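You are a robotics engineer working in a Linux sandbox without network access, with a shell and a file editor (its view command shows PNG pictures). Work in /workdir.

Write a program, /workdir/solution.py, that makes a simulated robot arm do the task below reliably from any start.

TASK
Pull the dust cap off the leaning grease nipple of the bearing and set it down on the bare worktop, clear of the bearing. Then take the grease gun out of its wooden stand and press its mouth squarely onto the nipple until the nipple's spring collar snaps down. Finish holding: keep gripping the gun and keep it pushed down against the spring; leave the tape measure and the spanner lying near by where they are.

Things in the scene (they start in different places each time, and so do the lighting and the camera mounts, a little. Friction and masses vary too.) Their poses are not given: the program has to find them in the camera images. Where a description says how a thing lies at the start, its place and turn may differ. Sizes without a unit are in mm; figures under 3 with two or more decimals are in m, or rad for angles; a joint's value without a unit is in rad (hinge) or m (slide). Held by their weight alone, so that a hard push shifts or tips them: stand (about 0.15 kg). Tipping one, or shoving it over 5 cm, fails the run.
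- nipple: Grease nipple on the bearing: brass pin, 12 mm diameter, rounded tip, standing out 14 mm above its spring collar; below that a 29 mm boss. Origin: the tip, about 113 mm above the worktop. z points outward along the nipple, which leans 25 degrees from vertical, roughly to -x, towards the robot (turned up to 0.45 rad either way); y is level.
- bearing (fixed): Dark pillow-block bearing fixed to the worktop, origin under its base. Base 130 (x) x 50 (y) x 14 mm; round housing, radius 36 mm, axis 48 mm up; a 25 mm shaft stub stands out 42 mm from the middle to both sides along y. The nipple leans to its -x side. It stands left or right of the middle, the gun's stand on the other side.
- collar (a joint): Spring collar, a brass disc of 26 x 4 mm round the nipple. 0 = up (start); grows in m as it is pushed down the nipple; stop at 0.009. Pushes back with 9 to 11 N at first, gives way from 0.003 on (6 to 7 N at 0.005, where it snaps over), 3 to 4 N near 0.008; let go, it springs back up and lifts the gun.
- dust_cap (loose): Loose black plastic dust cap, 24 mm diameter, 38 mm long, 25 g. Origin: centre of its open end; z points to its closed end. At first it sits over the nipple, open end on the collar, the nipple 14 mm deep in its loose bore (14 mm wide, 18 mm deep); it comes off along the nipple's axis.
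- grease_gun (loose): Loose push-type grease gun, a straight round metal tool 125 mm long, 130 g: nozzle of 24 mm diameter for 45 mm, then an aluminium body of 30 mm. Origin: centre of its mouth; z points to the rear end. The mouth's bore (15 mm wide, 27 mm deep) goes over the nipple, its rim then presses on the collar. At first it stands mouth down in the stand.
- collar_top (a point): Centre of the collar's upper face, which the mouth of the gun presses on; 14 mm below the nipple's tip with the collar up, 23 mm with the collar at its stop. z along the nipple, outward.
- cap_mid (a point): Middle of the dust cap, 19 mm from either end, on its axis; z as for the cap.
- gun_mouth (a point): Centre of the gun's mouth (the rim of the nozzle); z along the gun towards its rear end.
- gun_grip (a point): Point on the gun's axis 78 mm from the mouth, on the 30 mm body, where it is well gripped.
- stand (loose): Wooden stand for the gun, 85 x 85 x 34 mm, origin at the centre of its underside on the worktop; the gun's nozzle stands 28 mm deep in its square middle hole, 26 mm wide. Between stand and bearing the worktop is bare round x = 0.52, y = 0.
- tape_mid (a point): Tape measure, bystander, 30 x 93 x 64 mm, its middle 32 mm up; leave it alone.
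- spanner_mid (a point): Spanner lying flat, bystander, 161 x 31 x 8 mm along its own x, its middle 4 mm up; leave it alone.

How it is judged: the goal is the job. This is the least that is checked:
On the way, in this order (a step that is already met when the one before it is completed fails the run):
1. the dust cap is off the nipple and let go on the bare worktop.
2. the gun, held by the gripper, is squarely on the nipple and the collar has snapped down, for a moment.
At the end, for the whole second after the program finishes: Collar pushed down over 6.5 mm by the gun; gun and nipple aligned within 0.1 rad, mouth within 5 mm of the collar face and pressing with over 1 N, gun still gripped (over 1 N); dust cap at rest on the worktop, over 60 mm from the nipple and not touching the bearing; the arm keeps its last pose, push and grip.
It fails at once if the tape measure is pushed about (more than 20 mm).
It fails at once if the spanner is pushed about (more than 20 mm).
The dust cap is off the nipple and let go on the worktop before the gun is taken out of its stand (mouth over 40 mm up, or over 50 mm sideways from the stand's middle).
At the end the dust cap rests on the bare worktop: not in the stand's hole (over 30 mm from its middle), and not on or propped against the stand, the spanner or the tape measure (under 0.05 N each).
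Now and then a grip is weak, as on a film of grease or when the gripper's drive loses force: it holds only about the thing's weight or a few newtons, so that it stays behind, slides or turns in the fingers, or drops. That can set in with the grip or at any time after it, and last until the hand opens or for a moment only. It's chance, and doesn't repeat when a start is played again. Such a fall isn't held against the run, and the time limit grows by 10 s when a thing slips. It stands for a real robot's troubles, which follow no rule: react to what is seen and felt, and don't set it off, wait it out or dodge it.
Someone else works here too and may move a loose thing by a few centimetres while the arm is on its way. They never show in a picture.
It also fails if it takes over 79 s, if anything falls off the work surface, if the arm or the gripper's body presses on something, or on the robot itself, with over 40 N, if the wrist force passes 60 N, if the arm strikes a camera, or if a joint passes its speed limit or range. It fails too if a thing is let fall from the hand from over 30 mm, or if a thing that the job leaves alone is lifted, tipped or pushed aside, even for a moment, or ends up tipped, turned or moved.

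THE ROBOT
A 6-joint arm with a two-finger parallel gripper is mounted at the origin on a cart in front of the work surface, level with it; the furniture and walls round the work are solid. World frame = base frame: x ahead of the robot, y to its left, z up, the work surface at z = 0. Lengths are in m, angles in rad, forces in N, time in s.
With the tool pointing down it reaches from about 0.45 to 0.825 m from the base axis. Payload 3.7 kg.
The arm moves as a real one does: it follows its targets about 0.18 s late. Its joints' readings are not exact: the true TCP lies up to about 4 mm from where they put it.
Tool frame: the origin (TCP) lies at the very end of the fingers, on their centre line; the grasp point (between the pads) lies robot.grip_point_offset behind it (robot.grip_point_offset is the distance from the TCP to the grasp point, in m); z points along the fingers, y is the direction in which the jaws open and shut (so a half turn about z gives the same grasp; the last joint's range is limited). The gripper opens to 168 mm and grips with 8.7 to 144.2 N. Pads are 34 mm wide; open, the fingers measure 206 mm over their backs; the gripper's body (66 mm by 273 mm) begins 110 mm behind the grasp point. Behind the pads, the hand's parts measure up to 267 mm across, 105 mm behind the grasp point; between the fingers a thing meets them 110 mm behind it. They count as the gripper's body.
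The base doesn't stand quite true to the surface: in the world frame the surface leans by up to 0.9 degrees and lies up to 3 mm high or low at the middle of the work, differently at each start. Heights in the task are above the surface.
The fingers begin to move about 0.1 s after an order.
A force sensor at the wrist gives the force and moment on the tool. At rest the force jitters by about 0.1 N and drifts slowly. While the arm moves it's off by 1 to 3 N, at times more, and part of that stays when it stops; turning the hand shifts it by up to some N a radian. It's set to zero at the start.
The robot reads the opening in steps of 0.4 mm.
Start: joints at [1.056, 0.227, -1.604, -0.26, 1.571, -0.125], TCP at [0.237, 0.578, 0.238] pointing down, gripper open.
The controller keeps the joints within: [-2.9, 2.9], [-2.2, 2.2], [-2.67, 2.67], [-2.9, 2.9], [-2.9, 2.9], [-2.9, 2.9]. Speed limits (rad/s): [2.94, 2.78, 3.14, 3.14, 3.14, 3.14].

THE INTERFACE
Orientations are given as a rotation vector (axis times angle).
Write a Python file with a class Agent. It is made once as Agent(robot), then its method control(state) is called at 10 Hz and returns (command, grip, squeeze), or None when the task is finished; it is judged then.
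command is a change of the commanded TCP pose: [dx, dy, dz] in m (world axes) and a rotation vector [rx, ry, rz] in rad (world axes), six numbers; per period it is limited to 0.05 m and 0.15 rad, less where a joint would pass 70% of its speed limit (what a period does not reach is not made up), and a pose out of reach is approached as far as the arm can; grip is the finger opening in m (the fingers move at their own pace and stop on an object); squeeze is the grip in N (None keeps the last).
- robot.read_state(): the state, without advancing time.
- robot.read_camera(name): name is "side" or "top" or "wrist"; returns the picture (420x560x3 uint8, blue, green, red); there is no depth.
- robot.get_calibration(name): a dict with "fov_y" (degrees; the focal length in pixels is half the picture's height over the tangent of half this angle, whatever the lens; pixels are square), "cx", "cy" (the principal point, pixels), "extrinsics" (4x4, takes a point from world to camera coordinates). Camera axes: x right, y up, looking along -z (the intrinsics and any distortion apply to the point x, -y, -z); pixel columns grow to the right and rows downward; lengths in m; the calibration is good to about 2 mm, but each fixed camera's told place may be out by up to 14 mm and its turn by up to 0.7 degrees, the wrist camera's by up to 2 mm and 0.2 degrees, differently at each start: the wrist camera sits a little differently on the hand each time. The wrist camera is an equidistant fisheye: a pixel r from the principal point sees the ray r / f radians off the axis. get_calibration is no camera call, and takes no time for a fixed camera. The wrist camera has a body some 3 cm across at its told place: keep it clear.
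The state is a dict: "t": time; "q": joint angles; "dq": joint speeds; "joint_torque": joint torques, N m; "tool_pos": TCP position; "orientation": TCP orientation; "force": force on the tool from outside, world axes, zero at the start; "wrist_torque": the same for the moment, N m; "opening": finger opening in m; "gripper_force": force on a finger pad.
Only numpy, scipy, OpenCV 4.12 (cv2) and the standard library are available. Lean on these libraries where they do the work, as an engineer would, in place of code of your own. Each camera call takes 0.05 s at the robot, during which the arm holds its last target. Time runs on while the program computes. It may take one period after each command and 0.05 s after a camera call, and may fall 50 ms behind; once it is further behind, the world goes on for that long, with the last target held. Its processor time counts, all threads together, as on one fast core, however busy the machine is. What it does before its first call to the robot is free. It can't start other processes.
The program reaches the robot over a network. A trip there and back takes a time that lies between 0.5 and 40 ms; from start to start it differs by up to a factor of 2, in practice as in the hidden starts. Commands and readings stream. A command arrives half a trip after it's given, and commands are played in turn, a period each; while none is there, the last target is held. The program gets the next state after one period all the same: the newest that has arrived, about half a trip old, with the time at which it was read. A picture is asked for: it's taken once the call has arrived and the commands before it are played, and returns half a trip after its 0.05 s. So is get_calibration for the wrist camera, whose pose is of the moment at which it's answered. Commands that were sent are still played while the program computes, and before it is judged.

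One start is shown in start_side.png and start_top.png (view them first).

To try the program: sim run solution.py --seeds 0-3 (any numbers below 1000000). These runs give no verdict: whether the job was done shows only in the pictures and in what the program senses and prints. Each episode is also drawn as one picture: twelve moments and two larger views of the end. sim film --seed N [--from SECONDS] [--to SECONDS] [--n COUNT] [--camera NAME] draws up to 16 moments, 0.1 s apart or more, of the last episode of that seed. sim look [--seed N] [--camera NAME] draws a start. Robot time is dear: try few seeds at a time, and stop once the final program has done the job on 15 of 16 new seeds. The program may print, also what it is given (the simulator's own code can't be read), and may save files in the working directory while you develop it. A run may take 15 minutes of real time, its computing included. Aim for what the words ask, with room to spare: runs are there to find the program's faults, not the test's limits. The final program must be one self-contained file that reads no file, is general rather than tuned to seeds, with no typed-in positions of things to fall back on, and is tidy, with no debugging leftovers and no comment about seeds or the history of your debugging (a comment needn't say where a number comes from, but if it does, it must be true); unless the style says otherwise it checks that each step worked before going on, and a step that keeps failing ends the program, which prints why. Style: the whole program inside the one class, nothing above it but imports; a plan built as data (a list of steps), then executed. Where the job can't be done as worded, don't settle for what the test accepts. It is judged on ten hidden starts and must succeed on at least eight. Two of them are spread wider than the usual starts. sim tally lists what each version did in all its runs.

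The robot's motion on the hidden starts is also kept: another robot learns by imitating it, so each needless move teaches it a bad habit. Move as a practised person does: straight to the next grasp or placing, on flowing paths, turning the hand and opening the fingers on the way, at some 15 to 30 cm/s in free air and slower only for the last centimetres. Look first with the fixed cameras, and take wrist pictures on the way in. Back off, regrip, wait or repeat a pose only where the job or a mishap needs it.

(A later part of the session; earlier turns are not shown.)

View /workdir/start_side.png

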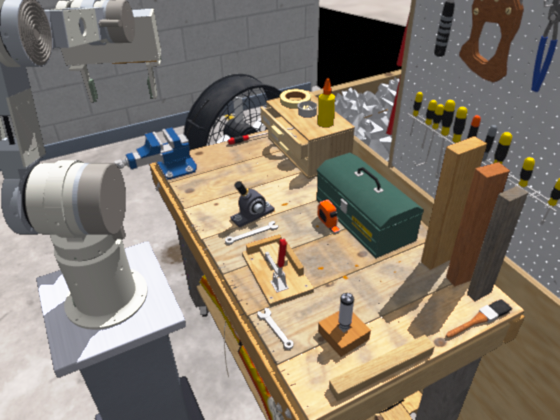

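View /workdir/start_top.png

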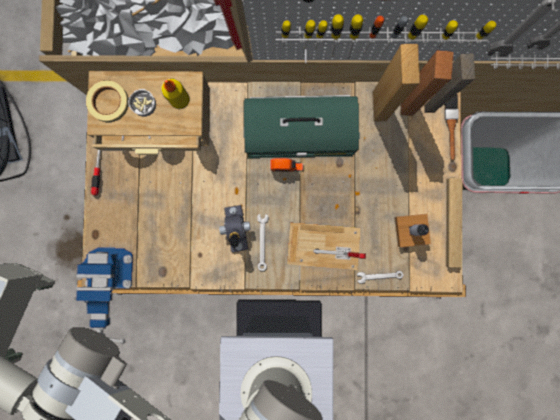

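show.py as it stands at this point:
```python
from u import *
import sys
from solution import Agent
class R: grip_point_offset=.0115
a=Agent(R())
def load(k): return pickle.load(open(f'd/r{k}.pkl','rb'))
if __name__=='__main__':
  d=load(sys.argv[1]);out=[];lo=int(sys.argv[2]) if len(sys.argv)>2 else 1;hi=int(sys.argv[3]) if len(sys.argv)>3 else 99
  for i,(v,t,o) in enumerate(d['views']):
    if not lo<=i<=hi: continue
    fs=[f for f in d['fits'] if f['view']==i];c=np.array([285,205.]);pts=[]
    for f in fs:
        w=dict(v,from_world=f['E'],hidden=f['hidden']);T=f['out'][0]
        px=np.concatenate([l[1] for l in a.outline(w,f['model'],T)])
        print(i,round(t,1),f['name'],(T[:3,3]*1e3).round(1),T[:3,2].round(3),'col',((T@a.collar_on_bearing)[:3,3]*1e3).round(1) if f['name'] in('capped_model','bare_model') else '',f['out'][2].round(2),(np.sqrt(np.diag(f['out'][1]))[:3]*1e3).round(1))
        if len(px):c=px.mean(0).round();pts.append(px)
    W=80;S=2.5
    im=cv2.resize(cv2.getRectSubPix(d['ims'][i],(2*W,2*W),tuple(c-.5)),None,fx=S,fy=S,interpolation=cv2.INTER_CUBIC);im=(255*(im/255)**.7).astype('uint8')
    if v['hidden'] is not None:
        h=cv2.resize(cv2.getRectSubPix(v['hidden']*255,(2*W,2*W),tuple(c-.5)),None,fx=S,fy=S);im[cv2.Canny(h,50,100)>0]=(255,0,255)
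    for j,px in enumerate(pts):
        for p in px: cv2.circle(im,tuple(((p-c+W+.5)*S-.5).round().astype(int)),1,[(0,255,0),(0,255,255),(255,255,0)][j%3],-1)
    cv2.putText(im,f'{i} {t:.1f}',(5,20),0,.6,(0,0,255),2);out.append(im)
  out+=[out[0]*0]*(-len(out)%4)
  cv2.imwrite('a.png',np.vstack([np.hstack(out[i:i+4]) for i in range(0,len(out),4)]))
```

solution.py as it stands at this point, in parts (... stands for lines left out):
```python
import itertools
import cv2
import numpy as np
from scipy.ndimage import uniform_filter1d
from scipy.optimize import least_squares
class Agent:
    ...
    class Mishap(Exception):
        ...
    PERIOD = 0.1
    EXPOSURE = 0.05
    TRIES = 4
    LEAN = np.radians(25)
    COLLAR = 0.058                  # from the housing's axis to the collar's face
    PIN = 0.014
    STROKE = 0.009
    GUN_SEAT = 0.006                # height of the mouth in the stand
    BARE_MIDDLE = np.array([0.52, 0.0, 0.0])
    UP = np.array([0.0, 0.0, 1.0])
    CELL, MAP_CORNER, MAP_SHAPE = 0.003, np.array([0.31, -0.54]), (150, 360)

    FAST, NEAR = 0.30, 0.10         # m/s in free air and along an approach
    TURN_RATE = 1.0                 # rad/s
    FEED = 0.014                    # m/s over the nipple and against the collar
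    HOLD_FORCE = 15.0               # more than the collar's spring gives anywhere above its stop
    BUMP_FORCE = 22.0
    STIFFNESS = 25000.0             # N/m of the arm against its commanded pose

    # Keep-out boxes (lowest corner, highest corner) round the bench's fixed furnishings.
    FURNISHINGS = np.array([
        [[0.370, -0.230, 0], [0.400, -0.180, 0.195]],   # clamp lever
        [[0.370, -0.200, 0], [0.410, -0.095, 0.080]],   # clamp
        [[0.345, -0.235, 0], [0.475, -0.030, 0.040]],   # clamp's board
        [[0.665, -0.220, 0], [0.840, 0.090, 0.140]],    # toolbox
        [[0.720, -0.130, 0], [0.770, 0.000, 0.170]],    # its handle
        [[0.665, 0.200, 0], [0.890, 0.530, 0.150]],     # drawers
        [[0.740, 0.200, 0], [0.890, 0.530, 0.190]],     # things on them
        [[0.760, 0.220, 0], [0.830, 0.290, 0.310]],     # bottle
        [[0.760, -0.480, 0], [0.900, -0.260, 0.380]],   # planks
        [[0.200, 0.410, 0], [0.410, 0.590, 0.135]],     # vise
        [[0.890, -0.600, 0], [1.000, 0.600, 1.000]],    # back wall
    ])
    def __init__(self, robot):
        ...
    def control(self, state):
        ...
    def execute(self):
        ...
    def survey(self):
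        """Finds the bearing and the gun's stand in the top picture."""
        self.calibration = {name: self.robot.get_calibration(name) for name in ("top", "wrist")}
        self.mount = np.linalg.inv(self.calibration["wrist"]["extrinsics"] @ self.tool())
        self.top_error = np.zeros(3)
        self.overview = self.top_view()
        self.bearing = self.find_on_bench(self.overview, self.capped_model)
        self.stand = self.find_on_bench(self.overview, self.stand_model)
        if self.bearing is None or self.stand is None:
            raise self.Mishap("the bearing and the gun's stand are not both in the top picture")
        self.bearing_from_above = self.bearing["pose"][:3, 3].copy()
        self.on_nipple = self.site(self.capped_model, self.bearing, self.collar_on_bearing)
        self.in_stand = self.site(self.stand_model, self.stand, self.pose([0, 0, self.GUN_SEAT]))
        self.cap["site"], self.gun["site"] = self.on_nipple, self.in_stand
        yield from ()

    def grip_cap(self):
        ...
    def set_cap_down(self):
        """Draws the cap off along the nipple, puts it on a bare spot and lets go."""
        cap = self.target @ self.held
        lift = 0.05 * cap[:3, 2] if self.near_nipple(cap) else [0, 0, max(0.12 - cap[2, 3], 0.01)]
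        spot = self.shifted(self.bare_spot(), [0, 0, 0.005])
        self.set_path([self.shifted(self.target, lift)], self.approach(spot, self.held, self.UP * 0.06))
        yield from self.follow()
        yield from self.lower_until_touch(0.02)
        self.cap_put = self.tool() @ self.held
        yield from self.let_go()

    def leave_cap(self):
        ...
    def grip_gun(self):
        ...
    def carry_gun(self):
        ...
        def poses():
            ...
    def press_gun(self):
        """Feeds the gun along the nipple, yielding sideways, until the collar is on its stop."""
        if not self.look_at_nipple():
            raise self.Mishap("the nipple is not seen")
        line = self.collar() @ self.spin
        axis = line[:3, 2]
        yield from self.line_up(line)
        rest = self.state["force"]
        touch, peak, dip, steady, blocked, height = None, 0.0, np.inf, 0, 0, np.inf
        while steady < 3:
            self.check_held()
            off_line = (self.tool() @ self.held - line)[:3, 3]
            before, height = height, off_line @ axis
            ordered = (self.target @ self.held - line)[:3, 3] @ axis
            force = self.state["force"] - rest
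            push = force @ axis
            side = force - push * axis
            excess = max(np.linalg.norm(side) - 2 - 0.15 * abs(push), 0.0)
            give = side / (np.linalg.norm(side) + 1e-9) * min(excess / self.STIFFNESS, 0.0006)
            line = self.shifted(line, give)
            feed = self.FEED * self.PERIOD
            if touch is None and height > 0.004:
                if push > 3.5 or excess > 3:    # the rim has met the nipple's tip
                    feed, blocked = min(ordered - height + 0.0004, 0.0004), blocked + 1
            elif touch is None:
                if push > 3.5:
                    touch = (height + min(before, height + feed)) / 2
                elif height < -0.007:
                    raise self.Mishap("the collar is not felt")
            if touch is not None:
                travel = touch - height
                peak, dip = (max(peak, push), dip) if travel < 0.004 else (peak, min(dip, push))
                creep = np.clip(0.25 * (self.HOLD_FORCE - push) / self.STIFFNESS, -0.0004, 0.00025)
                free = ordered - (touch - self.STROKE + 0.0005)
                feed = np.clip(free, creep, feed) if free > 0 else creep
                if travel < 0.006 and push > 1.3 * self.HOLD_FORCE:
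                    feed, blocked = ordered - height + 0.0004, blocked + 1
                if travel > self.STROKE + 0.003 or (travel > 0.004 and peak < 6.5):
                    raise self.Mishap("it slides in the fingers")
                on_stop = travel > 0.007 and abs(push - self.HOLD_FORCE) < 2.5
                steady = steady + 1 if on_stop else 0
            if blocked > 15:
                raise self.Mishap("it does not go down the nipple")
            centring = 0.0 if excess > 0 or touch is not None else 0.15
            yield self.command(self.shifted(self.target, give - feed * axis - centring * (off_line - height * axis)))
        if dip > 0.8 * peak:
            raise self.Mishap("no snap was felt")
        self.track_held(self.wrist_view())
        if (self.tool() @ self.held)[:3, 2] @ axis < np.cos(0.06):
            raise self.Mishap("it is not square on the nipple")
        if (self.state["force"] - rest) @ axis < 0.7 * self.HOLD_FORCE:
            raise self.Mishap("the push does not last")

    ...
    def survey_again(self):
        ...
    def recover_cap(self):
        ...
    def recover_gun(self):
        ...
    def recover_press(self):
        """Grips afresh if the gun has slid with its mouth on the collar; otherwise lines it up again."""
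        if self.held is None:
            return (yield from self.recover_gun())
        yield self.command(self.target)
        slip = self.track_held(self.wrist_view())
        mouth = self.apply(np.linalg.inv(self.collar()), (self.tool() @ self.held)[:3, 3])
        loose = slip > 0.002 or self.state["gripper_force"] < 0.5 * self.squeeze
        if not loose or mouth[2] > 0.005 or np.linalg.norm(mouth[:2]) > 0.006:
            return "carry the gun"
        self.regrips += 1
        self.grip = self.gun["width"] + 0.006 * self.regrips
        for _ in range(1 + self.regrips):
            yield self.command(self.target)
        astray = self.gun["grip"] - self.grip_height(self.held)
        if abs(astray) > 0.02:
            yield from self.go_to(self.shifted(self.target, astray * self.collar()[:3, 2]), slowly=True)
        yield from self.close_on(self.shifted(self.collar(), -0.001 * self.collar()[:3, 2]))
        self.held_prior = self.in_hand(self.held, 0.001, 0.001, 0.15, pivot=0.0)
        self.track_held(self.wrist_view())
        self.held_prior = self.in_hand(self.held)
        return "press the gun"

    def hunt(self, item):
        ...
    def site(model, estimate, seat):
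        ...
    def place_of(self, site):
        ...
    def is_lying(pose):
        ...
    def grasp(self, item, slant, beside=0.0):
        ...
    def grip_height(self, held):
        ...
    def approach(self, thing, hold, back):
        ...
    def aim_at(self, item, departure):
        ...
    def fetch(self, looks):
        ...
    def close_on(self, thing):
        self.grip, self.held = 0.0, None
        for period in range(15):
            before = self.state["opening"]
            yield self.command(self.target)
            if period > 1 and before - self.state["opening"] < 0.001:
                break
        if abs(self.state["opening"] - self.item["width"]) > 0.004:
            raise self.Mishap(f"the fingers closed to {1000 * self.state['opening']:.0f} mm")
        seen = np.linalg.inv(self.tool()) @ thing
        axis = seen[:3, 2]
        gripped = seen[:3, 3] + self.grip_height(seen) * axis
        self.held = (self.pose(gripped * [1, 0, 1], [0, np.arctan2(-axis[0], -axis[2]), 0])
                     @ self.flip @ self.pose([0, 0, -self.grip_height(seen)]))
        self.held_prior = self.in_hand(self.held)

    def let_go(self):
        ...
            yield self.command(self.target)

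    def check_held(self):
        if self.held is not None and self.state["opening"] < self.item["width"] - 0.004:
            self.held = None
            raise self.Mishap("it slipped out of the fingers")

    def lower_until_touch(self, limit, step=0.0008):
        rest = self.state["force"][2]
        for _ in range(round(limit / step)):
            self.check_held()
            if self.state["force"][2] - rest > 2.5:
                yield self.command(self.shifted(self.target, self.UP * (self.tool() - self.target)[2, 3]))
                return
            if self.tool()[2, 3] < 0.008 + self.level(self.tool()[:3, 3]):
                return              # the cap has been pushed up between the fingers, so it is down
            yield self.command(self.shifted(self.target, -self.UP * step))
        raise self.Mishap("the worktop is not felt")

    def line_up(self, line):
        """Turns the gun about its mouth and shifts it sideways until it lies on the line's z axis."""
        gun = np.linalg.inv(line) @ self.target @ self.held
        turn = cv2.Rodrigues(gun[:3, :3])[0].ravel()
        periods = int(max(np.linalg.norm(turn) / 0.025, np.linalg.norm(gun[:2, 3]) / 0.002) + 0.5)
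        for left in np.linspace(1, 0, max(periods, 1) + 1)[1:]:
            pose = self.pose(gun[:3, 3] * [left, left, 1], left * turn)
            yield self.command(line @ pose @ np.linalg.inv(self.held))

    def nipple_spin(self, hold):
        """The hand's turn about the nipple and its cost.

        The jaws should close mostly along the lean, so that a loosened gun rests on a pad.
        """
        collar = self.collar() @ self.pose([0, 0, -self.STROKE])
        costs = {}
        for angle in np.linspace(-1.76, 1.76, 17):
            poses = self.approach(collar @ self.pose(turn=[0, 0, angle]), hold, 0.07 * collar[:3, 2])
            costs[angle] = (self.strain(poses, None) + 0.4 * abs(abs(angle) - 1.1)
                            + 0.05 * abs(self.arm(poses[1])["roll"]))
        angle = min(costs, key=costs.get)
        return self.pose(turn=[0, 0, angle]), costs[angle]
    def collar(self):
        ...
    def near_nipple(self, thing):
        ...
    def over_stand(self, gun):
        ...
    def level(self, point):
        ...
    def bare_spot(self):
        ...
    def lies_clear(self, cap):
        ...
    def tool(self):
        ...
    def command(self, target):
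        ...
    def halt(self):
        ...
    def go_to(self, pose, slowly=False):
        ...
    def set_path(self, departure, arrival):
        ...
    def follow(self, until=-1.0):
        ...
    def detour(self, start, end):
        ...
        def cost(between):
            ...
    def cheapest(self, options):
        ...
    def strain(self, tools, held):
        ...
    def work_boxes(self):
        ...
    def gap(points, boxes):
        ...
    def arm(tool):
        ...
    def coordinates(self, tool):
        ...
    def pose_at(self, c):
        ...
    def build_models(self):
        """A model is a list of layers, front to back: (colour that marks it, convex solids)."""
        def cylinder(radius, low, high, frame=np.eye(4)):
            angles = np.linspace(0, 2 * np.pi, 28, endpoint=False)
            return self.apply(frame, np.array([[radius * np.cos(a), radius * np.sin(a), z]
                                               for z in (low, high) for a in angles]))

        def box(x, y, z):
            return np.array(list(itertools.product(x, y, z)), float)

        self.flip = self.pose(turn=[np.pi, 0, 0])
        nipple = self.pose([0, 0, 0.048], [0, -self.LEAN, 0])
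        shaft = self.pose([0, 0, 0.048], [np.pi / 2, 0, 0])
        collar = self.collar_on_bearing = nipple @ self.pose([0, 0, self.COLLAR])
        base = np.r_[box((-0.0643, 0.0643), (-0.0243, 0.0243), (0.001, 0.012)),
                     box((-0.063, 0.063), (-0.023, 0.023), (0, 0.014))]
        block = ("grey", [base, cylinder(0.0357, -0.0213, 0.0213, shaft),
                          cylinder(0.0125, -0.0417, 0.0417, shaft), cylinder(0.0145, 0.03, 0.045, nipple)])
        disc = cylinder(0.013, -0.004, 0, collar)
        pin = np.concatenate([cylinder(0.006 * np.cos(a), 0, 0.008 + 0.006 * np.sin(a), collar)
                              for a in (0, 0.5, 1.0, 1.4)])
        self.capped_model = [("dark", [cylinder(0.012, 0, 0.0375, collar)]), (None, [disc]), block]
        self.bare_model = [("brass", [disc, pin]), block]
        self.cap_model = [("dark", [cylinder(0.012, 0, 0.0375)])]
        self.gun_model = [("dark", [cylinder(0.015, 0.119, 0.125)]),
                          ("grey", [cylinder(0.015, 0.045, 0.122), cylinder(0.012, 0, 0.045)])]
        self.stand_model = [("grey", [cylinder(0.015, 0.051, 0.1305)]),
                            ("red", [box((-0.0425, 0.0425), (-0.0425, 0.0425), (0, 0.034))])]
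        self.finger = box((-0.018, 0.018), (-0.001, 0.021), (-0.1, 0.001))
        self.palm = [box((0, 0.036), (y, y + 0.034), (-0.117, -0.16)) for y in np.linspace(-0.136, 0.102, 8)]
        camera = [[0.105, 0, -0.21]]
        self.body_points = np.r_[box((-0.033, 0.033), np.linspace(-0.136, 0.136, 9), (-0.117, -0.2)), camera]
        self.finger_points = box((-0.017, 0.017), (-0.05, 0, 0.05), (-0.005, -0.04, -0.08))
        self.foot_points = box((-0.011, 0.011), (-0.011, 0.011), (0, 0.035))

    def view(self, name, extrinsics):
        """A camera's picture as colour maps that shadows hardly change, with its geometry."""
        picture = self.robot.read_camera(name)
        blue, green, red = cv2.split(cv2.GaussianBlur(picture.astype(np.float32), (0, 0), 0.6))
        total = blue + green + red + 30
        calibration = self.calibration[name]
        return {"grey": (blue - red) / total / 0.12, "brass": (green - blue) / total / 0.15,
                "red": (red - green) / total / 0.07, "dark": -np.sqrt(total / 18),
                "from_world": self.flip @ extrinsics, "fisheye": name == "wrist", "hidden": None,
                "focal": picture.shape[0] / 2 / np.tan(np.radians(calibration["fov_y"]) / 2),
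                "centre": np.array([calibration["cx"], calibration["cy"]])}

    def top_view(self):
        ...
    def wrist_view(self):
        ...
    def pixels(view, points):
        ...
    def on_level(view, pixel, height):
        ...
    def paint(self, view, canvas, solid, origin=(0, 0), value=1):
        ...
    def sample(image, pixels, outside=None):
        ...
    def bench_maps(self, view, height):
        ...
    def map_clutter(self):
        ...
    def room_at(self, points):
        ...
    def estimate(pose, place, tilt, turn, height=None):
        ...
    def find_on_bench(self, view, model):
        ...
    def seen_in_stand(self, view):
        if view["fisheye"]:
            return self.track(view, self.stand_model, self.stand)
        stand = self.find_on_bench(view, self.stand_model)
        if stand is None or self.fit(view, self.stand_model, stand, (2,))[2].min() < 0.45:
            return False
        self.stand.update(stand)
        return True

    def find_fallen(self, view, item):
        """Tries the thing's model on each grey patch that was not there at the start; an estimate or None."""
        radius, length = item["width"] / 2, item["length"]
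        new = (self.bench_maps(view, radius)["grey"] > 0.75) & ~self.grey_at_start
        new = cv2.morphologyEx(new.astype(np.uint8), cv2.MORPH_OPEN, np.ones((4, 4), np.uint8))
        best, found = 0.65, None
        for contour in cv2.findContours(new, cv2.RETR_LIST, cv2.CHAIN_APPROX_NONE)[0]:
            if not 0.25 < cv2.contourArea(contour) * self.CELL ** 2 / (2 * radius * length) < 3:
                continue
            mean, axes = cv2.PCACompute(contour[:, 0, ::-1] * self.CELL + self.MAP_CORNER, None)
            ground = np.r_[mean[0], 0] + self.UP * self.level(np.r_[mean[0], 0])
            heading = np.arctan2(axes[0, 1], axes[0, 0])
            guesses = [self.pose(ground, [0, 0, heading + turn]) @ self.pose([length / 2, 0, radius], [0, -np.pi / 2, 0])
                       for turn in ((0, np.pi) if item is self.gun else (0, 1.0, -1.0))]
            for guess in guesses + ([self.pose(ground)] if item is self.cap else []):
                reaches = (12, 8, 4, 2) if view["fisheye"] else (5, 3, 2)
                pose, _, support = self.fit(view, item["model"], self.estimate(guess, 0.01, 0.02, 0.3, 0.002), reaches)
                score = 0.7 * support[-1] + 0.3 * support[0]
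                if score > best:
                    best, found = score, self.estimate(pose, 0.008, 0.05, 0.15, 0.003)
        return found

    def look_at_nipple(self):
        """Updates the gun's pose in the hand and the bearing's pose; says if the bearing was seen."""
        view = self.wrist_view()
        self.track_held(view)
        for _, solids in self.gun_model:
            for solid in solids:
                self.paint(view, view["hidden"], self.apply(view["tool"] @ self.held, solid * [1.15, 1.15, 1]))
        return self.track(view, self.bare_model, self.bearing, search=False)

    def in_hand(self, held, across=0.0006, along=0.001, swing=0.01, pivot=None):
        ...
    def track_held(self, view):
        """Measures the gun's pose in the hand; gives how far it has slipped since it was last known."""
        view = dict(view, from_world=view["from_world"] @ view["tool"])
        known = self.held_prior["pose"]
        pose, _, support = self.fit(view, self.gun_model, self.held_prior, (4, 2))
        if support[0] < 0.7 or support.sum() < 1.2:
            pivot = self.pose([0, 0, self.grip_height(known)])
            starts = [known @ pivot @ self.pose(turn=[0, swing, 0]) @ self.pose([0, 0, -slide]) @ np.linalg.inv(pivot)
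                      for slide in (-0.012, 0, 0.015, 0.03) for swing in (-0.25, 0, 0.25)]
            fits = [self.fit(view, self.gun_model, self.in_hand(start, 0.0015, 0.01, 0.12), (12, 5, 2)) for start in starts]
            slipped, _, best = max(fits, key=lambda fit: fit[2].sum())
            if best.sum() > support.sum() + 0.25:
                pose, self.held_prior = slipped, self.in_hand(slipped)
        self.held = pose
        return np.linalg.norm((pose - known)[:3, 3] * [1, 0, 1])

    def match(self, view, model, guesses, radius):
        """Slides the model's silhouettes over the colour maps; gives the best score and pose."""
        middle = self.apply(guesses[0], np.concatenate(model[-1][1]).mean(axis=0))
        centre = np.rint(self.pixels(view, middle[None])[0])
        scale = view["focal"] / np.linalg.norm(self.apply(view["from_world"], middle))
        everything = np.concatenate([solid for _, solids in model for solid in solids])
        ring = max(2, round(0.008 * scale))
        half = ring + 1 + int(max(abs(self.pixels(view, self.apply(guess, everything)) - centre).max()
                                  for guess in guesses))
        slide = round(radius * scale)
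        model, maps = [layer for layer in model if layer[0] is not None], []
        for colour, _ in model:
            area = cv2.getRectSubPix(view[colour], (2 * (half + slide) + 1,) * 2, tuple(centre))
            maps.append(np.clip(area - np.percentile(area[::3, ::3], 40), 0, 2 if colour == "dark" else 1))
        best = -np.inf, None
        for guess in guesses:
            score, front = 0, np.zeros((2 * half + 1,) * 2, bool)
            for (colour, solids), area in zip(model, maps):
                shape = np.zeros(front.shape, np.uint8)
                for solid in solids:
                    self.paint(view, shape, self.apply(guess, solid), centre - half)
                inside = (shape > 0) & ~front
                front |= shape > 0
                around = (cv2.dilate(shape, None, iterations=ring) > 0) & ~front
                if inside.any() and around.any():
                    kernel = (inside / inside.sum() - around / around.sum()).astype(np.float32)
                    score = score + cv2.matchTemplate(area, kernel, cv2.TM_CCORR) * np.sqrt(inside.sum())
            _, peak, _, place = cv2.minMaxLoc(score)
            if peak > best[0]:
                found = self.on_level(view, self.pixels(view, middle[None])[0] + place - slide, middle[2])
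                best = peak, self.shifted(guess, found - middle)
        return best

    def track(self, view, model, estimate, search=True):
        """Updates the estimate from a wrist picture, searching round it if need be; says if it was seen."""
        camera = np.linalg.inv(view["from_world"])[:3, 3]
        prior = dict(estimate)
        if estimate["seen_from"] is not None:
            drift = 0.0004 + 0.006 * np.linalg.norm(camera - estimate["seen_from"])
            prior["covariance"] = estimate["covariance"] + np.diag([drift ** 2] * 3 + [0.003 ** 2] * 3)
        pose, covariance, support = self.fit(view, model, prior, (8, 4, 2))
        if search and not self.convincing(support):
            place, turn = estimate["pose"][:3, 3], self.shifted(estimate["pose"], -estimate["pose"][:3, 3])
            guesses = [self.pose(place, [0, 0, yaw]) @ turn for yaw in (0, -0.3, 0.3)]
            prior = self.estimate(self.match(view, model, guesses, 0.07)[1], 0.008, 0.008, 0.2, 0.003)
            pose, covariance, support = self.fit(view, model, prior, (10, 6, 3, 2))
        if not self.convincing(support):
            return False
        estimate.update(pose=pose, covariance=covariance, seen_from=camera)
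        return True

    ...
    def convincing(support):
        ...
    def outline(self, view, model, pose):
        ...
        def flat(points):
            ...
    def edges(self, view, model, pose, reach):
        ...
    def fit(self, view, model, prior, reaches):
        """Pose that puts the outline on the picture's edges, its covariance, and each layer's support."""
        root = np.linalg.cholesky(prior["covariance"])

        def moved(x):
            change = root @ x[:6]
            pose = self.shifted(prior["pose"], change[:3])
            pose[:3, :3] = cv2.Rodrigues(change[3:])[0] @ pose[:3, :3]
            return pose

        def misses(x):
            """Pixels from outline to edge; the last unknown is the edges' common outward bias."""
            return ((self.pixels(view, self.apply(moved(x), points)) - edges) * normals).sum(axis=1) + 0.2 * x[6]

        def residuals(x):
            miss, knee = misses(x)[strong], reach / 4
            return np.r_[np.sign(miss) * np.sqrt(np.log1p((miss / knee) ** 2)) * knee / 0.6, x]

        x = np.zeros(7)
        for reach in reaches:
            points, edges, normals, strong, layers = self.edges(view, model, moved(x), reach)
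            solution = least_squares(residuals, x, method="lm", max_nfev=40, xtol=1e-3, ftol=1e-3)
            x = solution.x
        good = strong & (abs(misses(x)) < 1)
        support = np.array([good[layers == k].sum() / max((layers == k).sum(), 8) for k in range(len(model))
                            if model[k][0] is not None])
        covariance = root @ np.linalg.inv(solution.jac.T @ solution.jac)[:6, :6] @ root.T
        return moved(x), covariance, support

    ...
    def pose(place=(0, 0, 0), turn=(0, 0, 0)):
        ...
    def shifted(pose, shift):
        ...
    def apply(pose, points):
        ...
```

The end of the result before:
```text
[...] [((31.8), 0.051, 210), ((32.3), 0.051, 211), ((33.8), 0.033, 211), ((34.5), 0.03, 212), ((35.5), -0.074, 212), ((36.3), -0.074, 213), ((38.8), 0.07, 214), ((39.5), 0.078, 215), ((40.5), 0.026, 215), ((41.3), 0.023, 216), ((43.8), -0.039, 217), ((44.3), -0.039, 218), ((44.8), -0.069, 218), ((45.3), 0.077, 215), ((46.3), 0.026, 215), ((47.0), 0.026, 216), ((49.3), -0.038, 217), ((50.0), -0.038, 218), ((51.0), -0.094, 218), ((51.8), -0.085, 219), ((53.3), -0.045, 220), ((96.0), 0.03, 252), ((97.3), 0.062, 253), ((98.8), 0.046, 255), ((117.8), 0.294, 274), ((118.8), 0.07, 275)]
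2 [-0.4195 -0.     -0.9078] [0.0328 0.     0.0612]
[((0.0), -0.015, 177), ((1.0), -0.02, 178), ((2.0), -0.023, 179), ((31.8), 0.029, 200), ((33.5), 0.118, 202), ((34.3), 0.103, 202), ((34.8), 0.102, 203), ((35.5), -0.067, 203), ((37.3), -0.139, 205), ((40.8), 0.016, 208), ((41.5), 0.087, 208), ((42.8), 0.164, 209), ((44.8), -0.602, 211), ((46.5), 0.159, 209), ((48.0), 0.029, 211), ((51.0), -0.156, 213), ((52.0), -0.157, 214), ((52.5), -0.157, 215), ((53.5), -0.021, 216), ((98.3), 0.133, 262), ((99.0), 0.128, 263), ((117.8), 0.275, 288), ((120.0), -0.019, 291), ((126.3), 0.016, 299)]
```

```bash
cd /workdir; cat > ba2.py <<'E'
from show import *
from scipy.optimize import least_squares
class RR(R):
    def read_camera(s,n): return s.im
r=RR();a=Agent(r)
def cyl(rad,l,h,F=np.eye(4)):
    an=np.linspace(0,2*np.pi,28,endpoint=False);return a.apply(F,np.array([[rad*np.cos(t),rad*np.sin(t),z] for z in (l,h) for t in an]))
def run(name,mk,vals,ks):
  for val in vals:
    m=mk(val);out=[]
    for k in ks:
        d=load(k);a.calibration=d['cal'];last={f['view']:f for f in d['fits'] if f['name']==name and f['view']>0 and f['out'][2].min()>.6}
        c=[];T=[]
        for i,f in last.items():
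            r.im=d['ims'][i];v=a.view('wrist',np.eye(4));v.update(from_world=f['E'],hidden=f['hidden'])
            P=f['out'][0].copy();P[:3,:3]=a.pose(turn=[0,0,np.arctan2(P[1,0],P[0,0])])[:3,:3]
            p,_,s=a.fit(v,m,a.estimate(P,.01,.02,.1),(4,2,2));X,q,n,st,l=a.edges(v,m,p,2);e=((a.pixels(v,a.apply(p,X))-q)*n).sum(1);e=e[st]-np.median(e[st])
            c.append(np.mean(np.minimum(e**2,.5)));T.append(np.r_[p[:3,3],p[:2,2]])
        out.append((round(np.mean(c),4),(np.mean(T,0)[2:]*1e3).round(1).tolist()))
    print(val,out)
blk=a.bare_model[1]
N=a.pose([0,0,.048],[0,-a.LEAN,0])
def bare(c):
    C=N@a.pose([0,0,c]);return [('brass',[cyl(.013,-.004,0,C),np.concatenate([cyl(.006*np.cos(t),0,.008+.006*np.sin(t),C) for t in (0,.5,1,1.4)])]),blk]
run('bare_model',bare,(.055,.056,.057,.058,.059),(0,1,2))
def cap(c):
    C=N@a.pose([0,0,c]);return [('dark',[cyl(.012,0,.0375,C)]),(None,[cyl(.013,-.004,0,C)]),blk]
run('capped_model',cap,(.056,.057,.058,.059),(0,1,2))
def st(v): return [('grey',[cyl(.015,v[0],v[1])]),a.stand_model[1]]
def st2(v): return [(None,[cyl(.0155,.03,.062)]),('grey',[cyl(.015,v[0],v[1])]),a.stand_model[1]]
run('stand_model',st,[(.051,.1305),(.051,.129),(.051,.132)],(0,1,2))
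E
python3 ba2.py | sed 's/np.float64//g'
```

```text
0.055 [((0.083), [2.7, -4.7, -9.0]), ((0.1064), [0.0, -0.6, -9.1]), ((0.093), [-9.1, -17.5, -15.9])]
0.056 [((0.0721), [2.8, -1.0, -9.1]), ((0.092), [-0.0, 3.2, -7.6]), ((0.0877), [-9.2, -13.9, -12.0])]
0.057 [((0.0637), [2.9, 2.7, -9.3]), ((0.0788), [-0.2, 7.0, -6.2]), ((0.0792), [-9.4, -10.5, -8.7])]
0.058 [((0.0619), [2.9, 6.3, -9.4]), ((0.0764), [-0.4, 10.2, -4.6]), ((0.0718), [-9.7, -7.5, -5.3])]
0.059 [((0.0672), [2.9, 9.9, -9.7]), ((0.0817), [-0.8, 13.3, -3.5]), ((0.0696), [-9.8, -4.1, -1.9])]
0.056 [((0.0872), [2.4, -7.1, -17.9]), ((0.0993), [0.7, -3.7, -15.4]), ((0.1023), [-5.4, -16.5, -11.9])]
0.057 [((0.0772), [2.4, -5.2, -13.0]), ((0.0868), [0.1, 0.8, -11.4]), ((0.0955), [-5.7, -11.9, -7.9])]
0.058 [((0.0717), [2.3, -3.3, -8.2]), ((0.0773), [-0.5, 5.1, -8.0]), ((0.0911), [-5.9, -7.3, -3.8])]
0.059 [((0.07), [2.2, -1.3, -3.6]), ((0.0791), [-1.1, 9.2, -4.4]), ((0.0903), [-6.3, -2.9, -0.1])]
(0.051, 0.1305) [((0.0557), [-3.5, 9.9, -16.7]), ((0.0489), [-2.8, 26.0, -3.1]), ((0.061), [-0.4, 7.1, -1.5])]
(0.051, 0.129) [((0.0461), [-3.6, 0.8, -20.4]), ((0.0401), [-2.8, 16.0, 0.5]), ((0.0557), [-0.2, 2.6, -0.3])]
(0.051, 0.132) [((0.0722), [-3.5, 17.3, -14.6]), ((0.0654), [-2.6, 35.8, -6.8]), ((0.0654), [-0.3, 12.3, -2.6])]
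```

```bash
cd /workdir; sed -i '/^run(/d' ba2.py; cat >> ba2.py <<'E'
def st3(v): return [('grey',[np.r_[cyl(.015,v[0],v[1]),cyl(v[2],v[1],v[3])],cyl(.0125,.034,.055)]),a.stand_model[1]]
run('stand_model',st3,[(.051,.129,.014,.129),(.051,.128,.014,.128),(.051,.127,.014,.127),(.051,.128,.0135,.131),(.051,.127,.013,.131),(.054,.128,.014,.128)],(0,1,2))
E
python3 ba2.py | sed 's/np.float64//g'
```

```text
(0.051, 0.129, 0.014, 0.129) [((0.0634), [-3.8, 0.7, -20.3]), ((0.0568), [-3.0, 15.6, 0.6]), ((0.0831), [-1.8, 6.8, -11.3])]
(0.051, 0.128, 0.014, 0.128) [((0.0635), [-4.0, -3.7, -20.6]), ((0.0592), [-3.1, 8.6, 3.0]), ((0.0813), [-1.8, 4.0, -11.5])]
(0.051, 0.127, 0.014, 0.127) [((0.0653), [-4.1, -8.2, -21.0]), ((0.0677), [-3.1, 1.5, 5.7]), ((0.0849), [-1.7, 0.8, -10.6])]
(0.051, 0.128, 0.0135, 0.131) [((0.0627), [-3.9, -0.2, -20.0]), ((0.0548), [-3.2, 15.4, -1.0]), ((0.083), [-1.8, 8.3, -11.4])]
(0.051, 0.127, 0.013, 0.131) [((0.0635), [-4.0, -3.3, -20.2]), ((0.0609), [-3.3, 11.0, -0.1]), ((0.0813), [-1.9, 6.4, -11.5])]
(0.054, 0.128, 0.014, 0.128) [((0.0652), [-4.0, -3.4, -20.2]), ((0.0624), [-3.1, 8.6, 3.0]), ((0.0769), [-1.8, 3.8, -11.2])]
```

```bash
cd /workdir; cat > ed.py <<'E'
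class Ed:
    def __init__(s): s.s=open('solution.py').read()
    def rep(s,a,b):
        assert s.s.count(a)==1,(s.s.count(a),a); s.s=s.s.replace(a,b)
    def cut(s,a,b,new):
        i=s.s.index(a);j=s.s.index(b,i);s.s=s.s[:i]+new+s.s[j:]
    def save(s): open('solution.py','w').write(s.s)
E
python3 - <<'E'
from ed import *
e=Ed()
e.cut('        self.gun_model = [','        self.stand_model','''        band, nozzle = cylinder(0.015, 0.1185, 0.124), cylinder(0.012, 0, 0.045)
        self.gun_model = [("dark", [band]), ("grey", [cylinder(0.015, 0.045, 0.123), nozzle])]
        # Between the fingers the gun shows the edges of its two dark bands, and its nozzle.
        self.held_model = [("dark", [band]), (None, [cylinder(0.0152, 0.06, 0.117)]),
                           ("light", [cylinder(0.015, 0.052, 0.06)]), ("grey", [cylinder(0.015, 0.045, 0.052), nozzle])]
''')
e.rep("cylinder(0.015, 0.051, 0.1305)","cylinder(0.015, 0.051, 0.1285)")
e.rep("box((0, 0.036), (y, y + 0.034), (-0.117, -0.16))","box((0, 0.028), (y, y + 0.034), (-0.1215, -0.16))")
e.rep('''"dark": -np.sqrt(total / 18),''','''"light": light, "dark": -light,''')
e.rep('''        calibration = self.calibration[name]
''','''        light = np.sqrt(total / 18)
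        calibration = self.calibration[name]
''')
e.rep("[0.003 ** 2] * 3","[0.002 ** 2] * 3")
e.cut('        support = np.array([good','        covariance = root @','''        support = np.array([good[layers == k].mean() if (layers == k).sum() > 3 else np.nan
                            for k in range(len(model)) if model[k][0] is not None])
''')
e.rep('''        """Pose that puts the outline on the picture's edges, its covariance, and each layer's support."""''','''        """Pose that puts the outline on the picture's edges, its covariance, and each layer's support.

        The support is the share of the outline that lies on an edge, or NaN for a layer out of sight.
        """''')
e.rep("self.fit(view, self.stand_model, stand, (2,))[2].min() < 0.45","not self.fit(view, self.stand_model, stand, (2,))[2][0] > 0.45")
e.rep("score = 0.7 * support[-1] + 0.3 * support[0]","score = np.nan_to_num(support[[0, -1]]) @ [0.3, 0.7]")
e.cut('        known = self.held_prior["pose"]','    def match(','''        known = self.held_prior["pose"]

        def attempt(prior, reaches):
            pose, _, support = self.fit(view, self.held_model, prior, reaches)
            between_pads = abs((np.linalg.inv(pose) @ [0, 0, -self.robot.grip_point_offset, 1])[0]) < 0.018
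            plausible = between_pads and 0.04 < self.grip_height(pose) < 0.135
            return plausible * np.nan_to_num(support, nan=0.6).mean(), pose

        score, self.held = attempt(self.held_prior, (4, 2))
        if score < 0.7:
            pivot = self.pose([0, 0, self.grip_height(known)])
            starts = [known @ pivot @ self.pose(turn=[0, swing, 0]) @ np.linalg.inv(pivot) @ self.pose([0, 0, -slide])
                      for slide in (-0.012, 0, 0.012, 0.024, 0.036) for swing in (-0.2, 0, 0.2)]
            best, slipped = max((attempt(self.in_hand(start, 0.001, 0.008, 0.12), (9, 4, 2)) for start in starts),
                                key=lambda result: result[0])
            if best > max(score + 0.15, 0.6):
                self.held, self.held_prior = slipped, self.in_hand(slipped, 0.001, 0.002, 0.02)
            elif score < 0.45:
                self.held = known
        return np.linalg.norm((self.held - known)[:3, 3] * [1, 0, 1])

''')
e.cut('        rest = self.state["force"]\n        touch,','        if dip > 0.8','''        rest = self.state["force"]
        touch, peak, dip, steady, blocked = None, 0.0, np.inf, 0, 0
        while steady < 3:
            self.check_held()
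            off_line = (self.tool() @ self.held - line)[:3, 3]
            height = off_line @ axis
            ordered = (self.target @ self.held - line)[:3, 3] @ axis
            force = self.state["force"] - rest
            push = force @ axis
            side = force - push * axis
            excess = max(np.linalg.norm(side) - 2 - 0.15 * abs(push), 0.0)
            give = side / (np.linalg.norm(side) + 1e-9) * min(excess / self.STIFFNESS, 0.0006)
            line = self.shifted(line, give)
            if touch is None and height < 0.003 and push > 3.5:
                touch = height
            if touch is None:
                feed, jammed = self.FEED * self.PERIOD, push > 3.5 or excess > 3
                if height < -0.008:
                    raise self.Mishap("the collar is not felt")
            else:
                travel = touch - height
                peak, dip = (max(peak, push), dip) if travel < 0.004 else (peak, min(dip, push))
                if travel > self.STROKE + 0.003 or (travel > 0.004 and peak < 6.5):
                    raise self.Mishap("it slides in the fingers")
                feed = self.collar_feed(ordered - (touch - self.STROKE), push)
                jammed = travel < 0.006 and push > 1.3 * self.HOLD_FORCE
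                steady = steady + 1 if travel > 0.007 and -3 < push - self.HOLD_FORCE < 6 else 0
            if jammed:
                feed, blocked = min(ordered - height + 0.0008, 0.0004), blocked + 1
                if blocked > 15:
                    raise self.Mishap("it does not go down the nipple")
            centring = (0.0 if excess > 0 else 0.15) * (off_line - height * axis)
            yield self.command(self.shifted(self.target, give - centring - feed * axis))
''')
e.rep("HOLD_FORCE = 15.0","HOLD_FORCE = 16.0")
e.rep("< 0.7 * self.HOLD_FORCE","< 0.6 * self.HOLD_FORCE")
e.rep('''    def line_up(''','''    def collar_feed(self, to_stop, push):
        """This period's advance: briskly to just short of the collar's stop, then by the force."""
        creep = 0.0003 if push < 7 else max(0.3 * (self.HOLD_FORCE - push) / self.STIFFNESS, -0.0004)
        return np.clip(to_stop, creep, self.FEED * self.PERIOD) if to_stop > 0 else creep

    def line_up(''')
e.rep('''[0, 0, 0.005])
        self.set_path([self.shifted(self.target, lift)], self.approach(spot, self.held, self.UP * 0.06))
        yield from self.follow()
        yield from self.lower_until_touch(0.02)
''','''self.UP * 0.004)
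        self.set_path([self.shifted(self.target, lift)], self.approach(spot, self.held, self.UP * 0.06))
        yield from self.follow(0.002)
        yield from self.lower_until_touch(0.022)
''')
e.rep("limit, step=0.0008","limit, step=0.001")
e.rep('''        self.held_prior = self.in_hand(self.held)
        return "press the gun"''','''        self.held_prior = self.in_hand(self.held, 0.001, 0.002, 0.02)
        return "press the gun"''')
e.rep("self.shifted(self.collar(), -0.001 * self.collar()[:3, 2])","self.shifted(self.collar(), -0.002 * self.collar()[:3, 2])")
e.save()
s=open('show.py').read()
s=s.replace("c=np.array([285,205.]);pts=[]","c=np.array([285,205.]);pts=[]\n    g=[f for f in fs if f['name'] in('held_model','gun_model','cap_model')]\n    if len(g)>2: b=max(g[1:],key=lambda f:np.nan_to_num(f['out'][2],nan=.6).mean());fs=[f for f in fs if f is g[0] or f is b or not any(f is x for x in g)]")
open('show.py','w').write(s)
s=open('dev.py').read().replace("'bright'","'light'");open('dev.py','w').write(s)
E
sim run dev.py --seeds 2-4; for k in 3 4 5; do python3 show.py $k | grep -v capped; cp a.png a$k.png; done
```

View /workdir/a3.png

```text
seed 2: ran (22.83 s, 0.44 s of it while the program computed)
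  peaks (forces smoothed over 0.04 s; joint_speed as a share of its limit): {'wrist_N': 29.29, 'joint_speed': 0.26}
  printed:
    12.4 s, carry the gun: it stays behind in the stand
    done: the cap is on the worktop and the gun holds the collar down
    log 5 [('survey the bench', 0.0), ('grip the cap', 0.0), ('set the cap down', 5.2), ('leave the cap', 9.1), ('grip the gun', 9.8), ('carry the gun', 12.0), ('grip the gun', 13.2), ('carry the gun', 14.6), ('press the gun', 18.1)] max cpu 0.23
seed 3: ran (18.63 s)
  peaks (forces smoothed over 0.04 s; joint_speed as a share of its limit): {'wrist_N': 21.17, 'joint_speed': 0.3}
  printed:
    done: the cap is on the worktop and the gun holds the collar down
    log 4 [('survey the bench', 0.0), ('grip the cap', 0.0), ('set the cap down', 3.2), ('leave the cap', 7.0), ('grip the gun', 7.8), ('carry the gun', 10.3), ('press the gun', 14.0)] max cpu 0.06
seed 4: ran (20.28 s, 0.06 s of it while the program computed)
  peaks (forces smoothed over 0.04 s; joint_speed as a share of its limit): {'wrist_N': 27.0, 'joint_speed': 0.25}
  printed:
    done: the cap is on the worktop and the gun holds the collar down
    log 3 [('survey the bench', 0.0), ('grip the cap', 0.0), ('set the cap down', 5.0), ('leave the cap', 8.8), ('grip the gun', 9.5), ('carry the gun', 11.8), ('press the gun', 15.6)] max cpu 0.11
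seed 2 drawn, picture: /workdir/pics/film_8_2.png
seed 3 drawn, picture: /workdir/pics/film_8_3.png
seed 4 drawn, picture: /workdir/pics/film_8_4.png
3 run
4 9.4 cap_model [519.6 -40.9   0.2] [0.042 0.004 0.999] col  [0.92] [1.6 0.4 2.1]
5 9.8 stand_model [527.9 165.7   2.1] [0.003 0.011 1.   ] col  [0.88 0.95] [0.3 0.3 0.5]
6 10.3 stand_model [528.3 163.6  -0.5] [0.012 0.    1.   ] col  [0.87 0.96] [0.3 0.1 0.7]
7 10.8 stand_model [528.9 162.9  -0.8] [ 0.014 -0.003  1.   ] col  [0.75 0.96] [0.3 0.3 0.7]
8 12.2 held_model [32.7  0.6 63.4] [-0.405  0.004 -0.914] col  [1.   0.94 0.5 ] [0.4 0.2 0.6]
9 14.0 held_model [32.6  0.6 63.4] [-0.404  0.004 -0.915] col  [1.   0.94 1.  ] [0.2 0.1 0.6]
9 14.0 bare_model [ 508.1 -321.7   -0.2] [ 0.005 -0.004  1.   ] col [ 484.1 -322.7  100.5] [1.   0.97] [0.3 0.5 1. ]
10 14.6 held_model [32.6  0.6 63.4] [-0.404  0.004 -0.915] col  [1.   0.94 1.  ] [0.2 0.1 0.6]
10 14.6 bare_model [ 506.6 -322.     0.6] [ 0.005 -0.005  1.   ] col [ 482.6 -323.   101.2] [1.   0.91] [0.1 0.2 1.1]
11 15.6 held_model [32.6  0.6 63.5] [-0.404  0.004 -0.915] col  [1.   0.94 1.  ] [0.2 0.1 0.6]
11 15.6 bare_model [ 507.7 -320.     1.6] [ 0.005 -0.003  1.   ] col [ 483.7 -320.9  102.2] [1. 1.] [0.2 0.4 0.9]
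12 18.9 held_model [32.   0.6 63.7] [-0.397  0.003 -0.918] col  [1.   0.88 0.84] [0.3 0.2 0.6]
4 7.7 cap_model [521.4  -0.5  -2.3] [-0.016 -0.006  1.   ] col  [0.9] [1.6 0.4 2.1]
5 8.2 stand_model [ 559.  -239.1   -2.6] [-0.011 -0.018  1.   ] col  [0.91 0.98] [0.3 0.5 0.6]
6 8.7 stand_model [ 558.  -241.9   -2.8] [-0.013 -0.016  1.   ] col  [0.88 0.98] [0.4 0.2 0.8]
7 9.3 stand_model [ 558.  -239.6   -3.8] [-0.011 -0.013  1.   ] col  [0.87 0.97] [0.3 0.2 0.7]
8 10.7 held_model [23.1  0.9 65.6] [-0.294  0.001 -0.956] col  [1.   1.   0.58] [0.3 0.2 0.6]
9 12.5 held_model [23.1  0.9 65.7] [-0.294  0.001 -0.956] col  [1.   1.   0.96] [0.3 0.1 0.6]
9 12.5 bare_model [557.8 323.8  -1.1] [-0.015 -0.005  1.   ] col [532.2 318.6  99.1] [1. 1.] [0.1 0.5 1. ]
10 13.0 held_model [23.1  0.9 65.7] [-0.294  0.001 -0.956] col  [1.   0.93 1.  ] [0.3 0.1 0.6]
10 13.0 bare_model [558.4 322.8  -1.8] [-0.012 -0.003  1.   ] col [533.1 317.9  98.5] [1.   0.93] [0.2 0.2 1.1]
11 14.0 held_model [23.2  0.9 65.8] [-0.294  0.001 -0.956] col  [1.   1.   0.88] [0.3 0.2 0.6]
11 14.0 bare_model [559.2 322.2  -2.1] [-0.009 -0.002  1.   ] col [534.2 317.3  98.3] [1. 1.] [0.3 0.3 1. ]
12 17.2 held_model [22.8  0.8 65.7] [-0.291  0.002 -0.957] col  [1.   1.   0.73] [0.3 0.2 0.6]
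4 9.8 cap_model [518.2   0.1  -2. ] [ 0.002 -0.014  1.   ] col  [1.] [1.5 0.6 2.1]
5 9.8 stand_model [533.9 118.9   0.4] [0.002 0.    1.   ] col  [0.02 0.3 ] [1.2 1.1 1.3]
5 9.8 stand_model [512.1 114.9   1.3] [ 0.002 -0.003  1.   ] col  [0.58 0.96] [0.6 0.7 0.8]
6 10.3 stand_model [510.9 116.8   0.1] [ 0.    -0.012  1.   ] col  [0.78 0.96] [0.4 0.4 0.7]
7 10.9 stand_model [511.9 114.9  -1.8] [-0.015  0.02   1.   ] col  [0.77 0.95] [0.4 0.1 0.7]
8 12.4 held_model [33.4  1.2 61.4] [-0.421 -0.    -0.907] col  [0.   0.   0.47] [0.9 0.2 1. ]
8 12.4 held_model [37.1  1.1 71.9] [-0.415  0.002 -0.91 ] col  [0.87 1.   0.45] [0.4 0.2 0.9]
9 12.7 held_model [34.7  0.8 72.3] [-0.392  0.    -0.92 ] col  [0.43 0.   0.46] [0.6 0.2 1. ]
9 12.7 held_model [43.2  0.8 88.3] [-0.381  0.006 -0.925] col  [0.92 1.   0.46] [0.5 0.2 1. ]
10 13.2 stand_model [512.1 114.   -0.7] [-0.013  0.01   1.   ] col  [0.09 0.96] [0.4 0.1 0.6]
10 13.2 stand_model [512.5 115.    0. ] [-0.015 -0.025  1.   ] col  [0.79 0.96] [0.4 0.1 0.7]
11 15.0 held_model [32.2  1.4 63.6] [-0.397 -0.    -0.918] col  [1.   0.94 0.55] [0.4 0.2 0.6]
12 16.5 held_model [31.9  1.5 63.6] [-0.393 -0.001 -0.92 ] col  [1.   0.88 1.  ] [0.3 0.1 0.6]
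12 16.5 bare_model [ 523.2 -373.9   -5.1] [-0.006 -0.008  1.   ] col [ 499.  -368.1   95.4] [1.   0.99] [0.2 0.4 0.9]
13 17.0 held_model [31.9  1.6 63.6] [-0.393 -0.001 -0.92 ] col  [1.   0.94 1.  ] [0.3 0.1 0.6]
13 17.0 bare_model [ 523.6 -373.2   -5.6] [-0.004 -0.011  1.   ] col [ 499.6 -367.7   94.9] [0.91 0.98] [0.1 0.1 1.1]
14 18.1 held_model [32.   1.6 63.6] [-0.394 -0.001 -0.919] col  [1.   0.94 0.97] [0.3 0.1 0.6]
14 18.1 bare_model [ 525.7 -369.3   -5.6] [-0.004 -0.013  1.   ] col [ 501.7 -364.    94.9] [1. 1.] [0.3 0.4 0.9]
15 21.4 held_model [31.3  1.8 63.9] [-0.386 -0.003 -0.922] col  [1.   0.88 0.83] [0.3 0.2 0.6]
```

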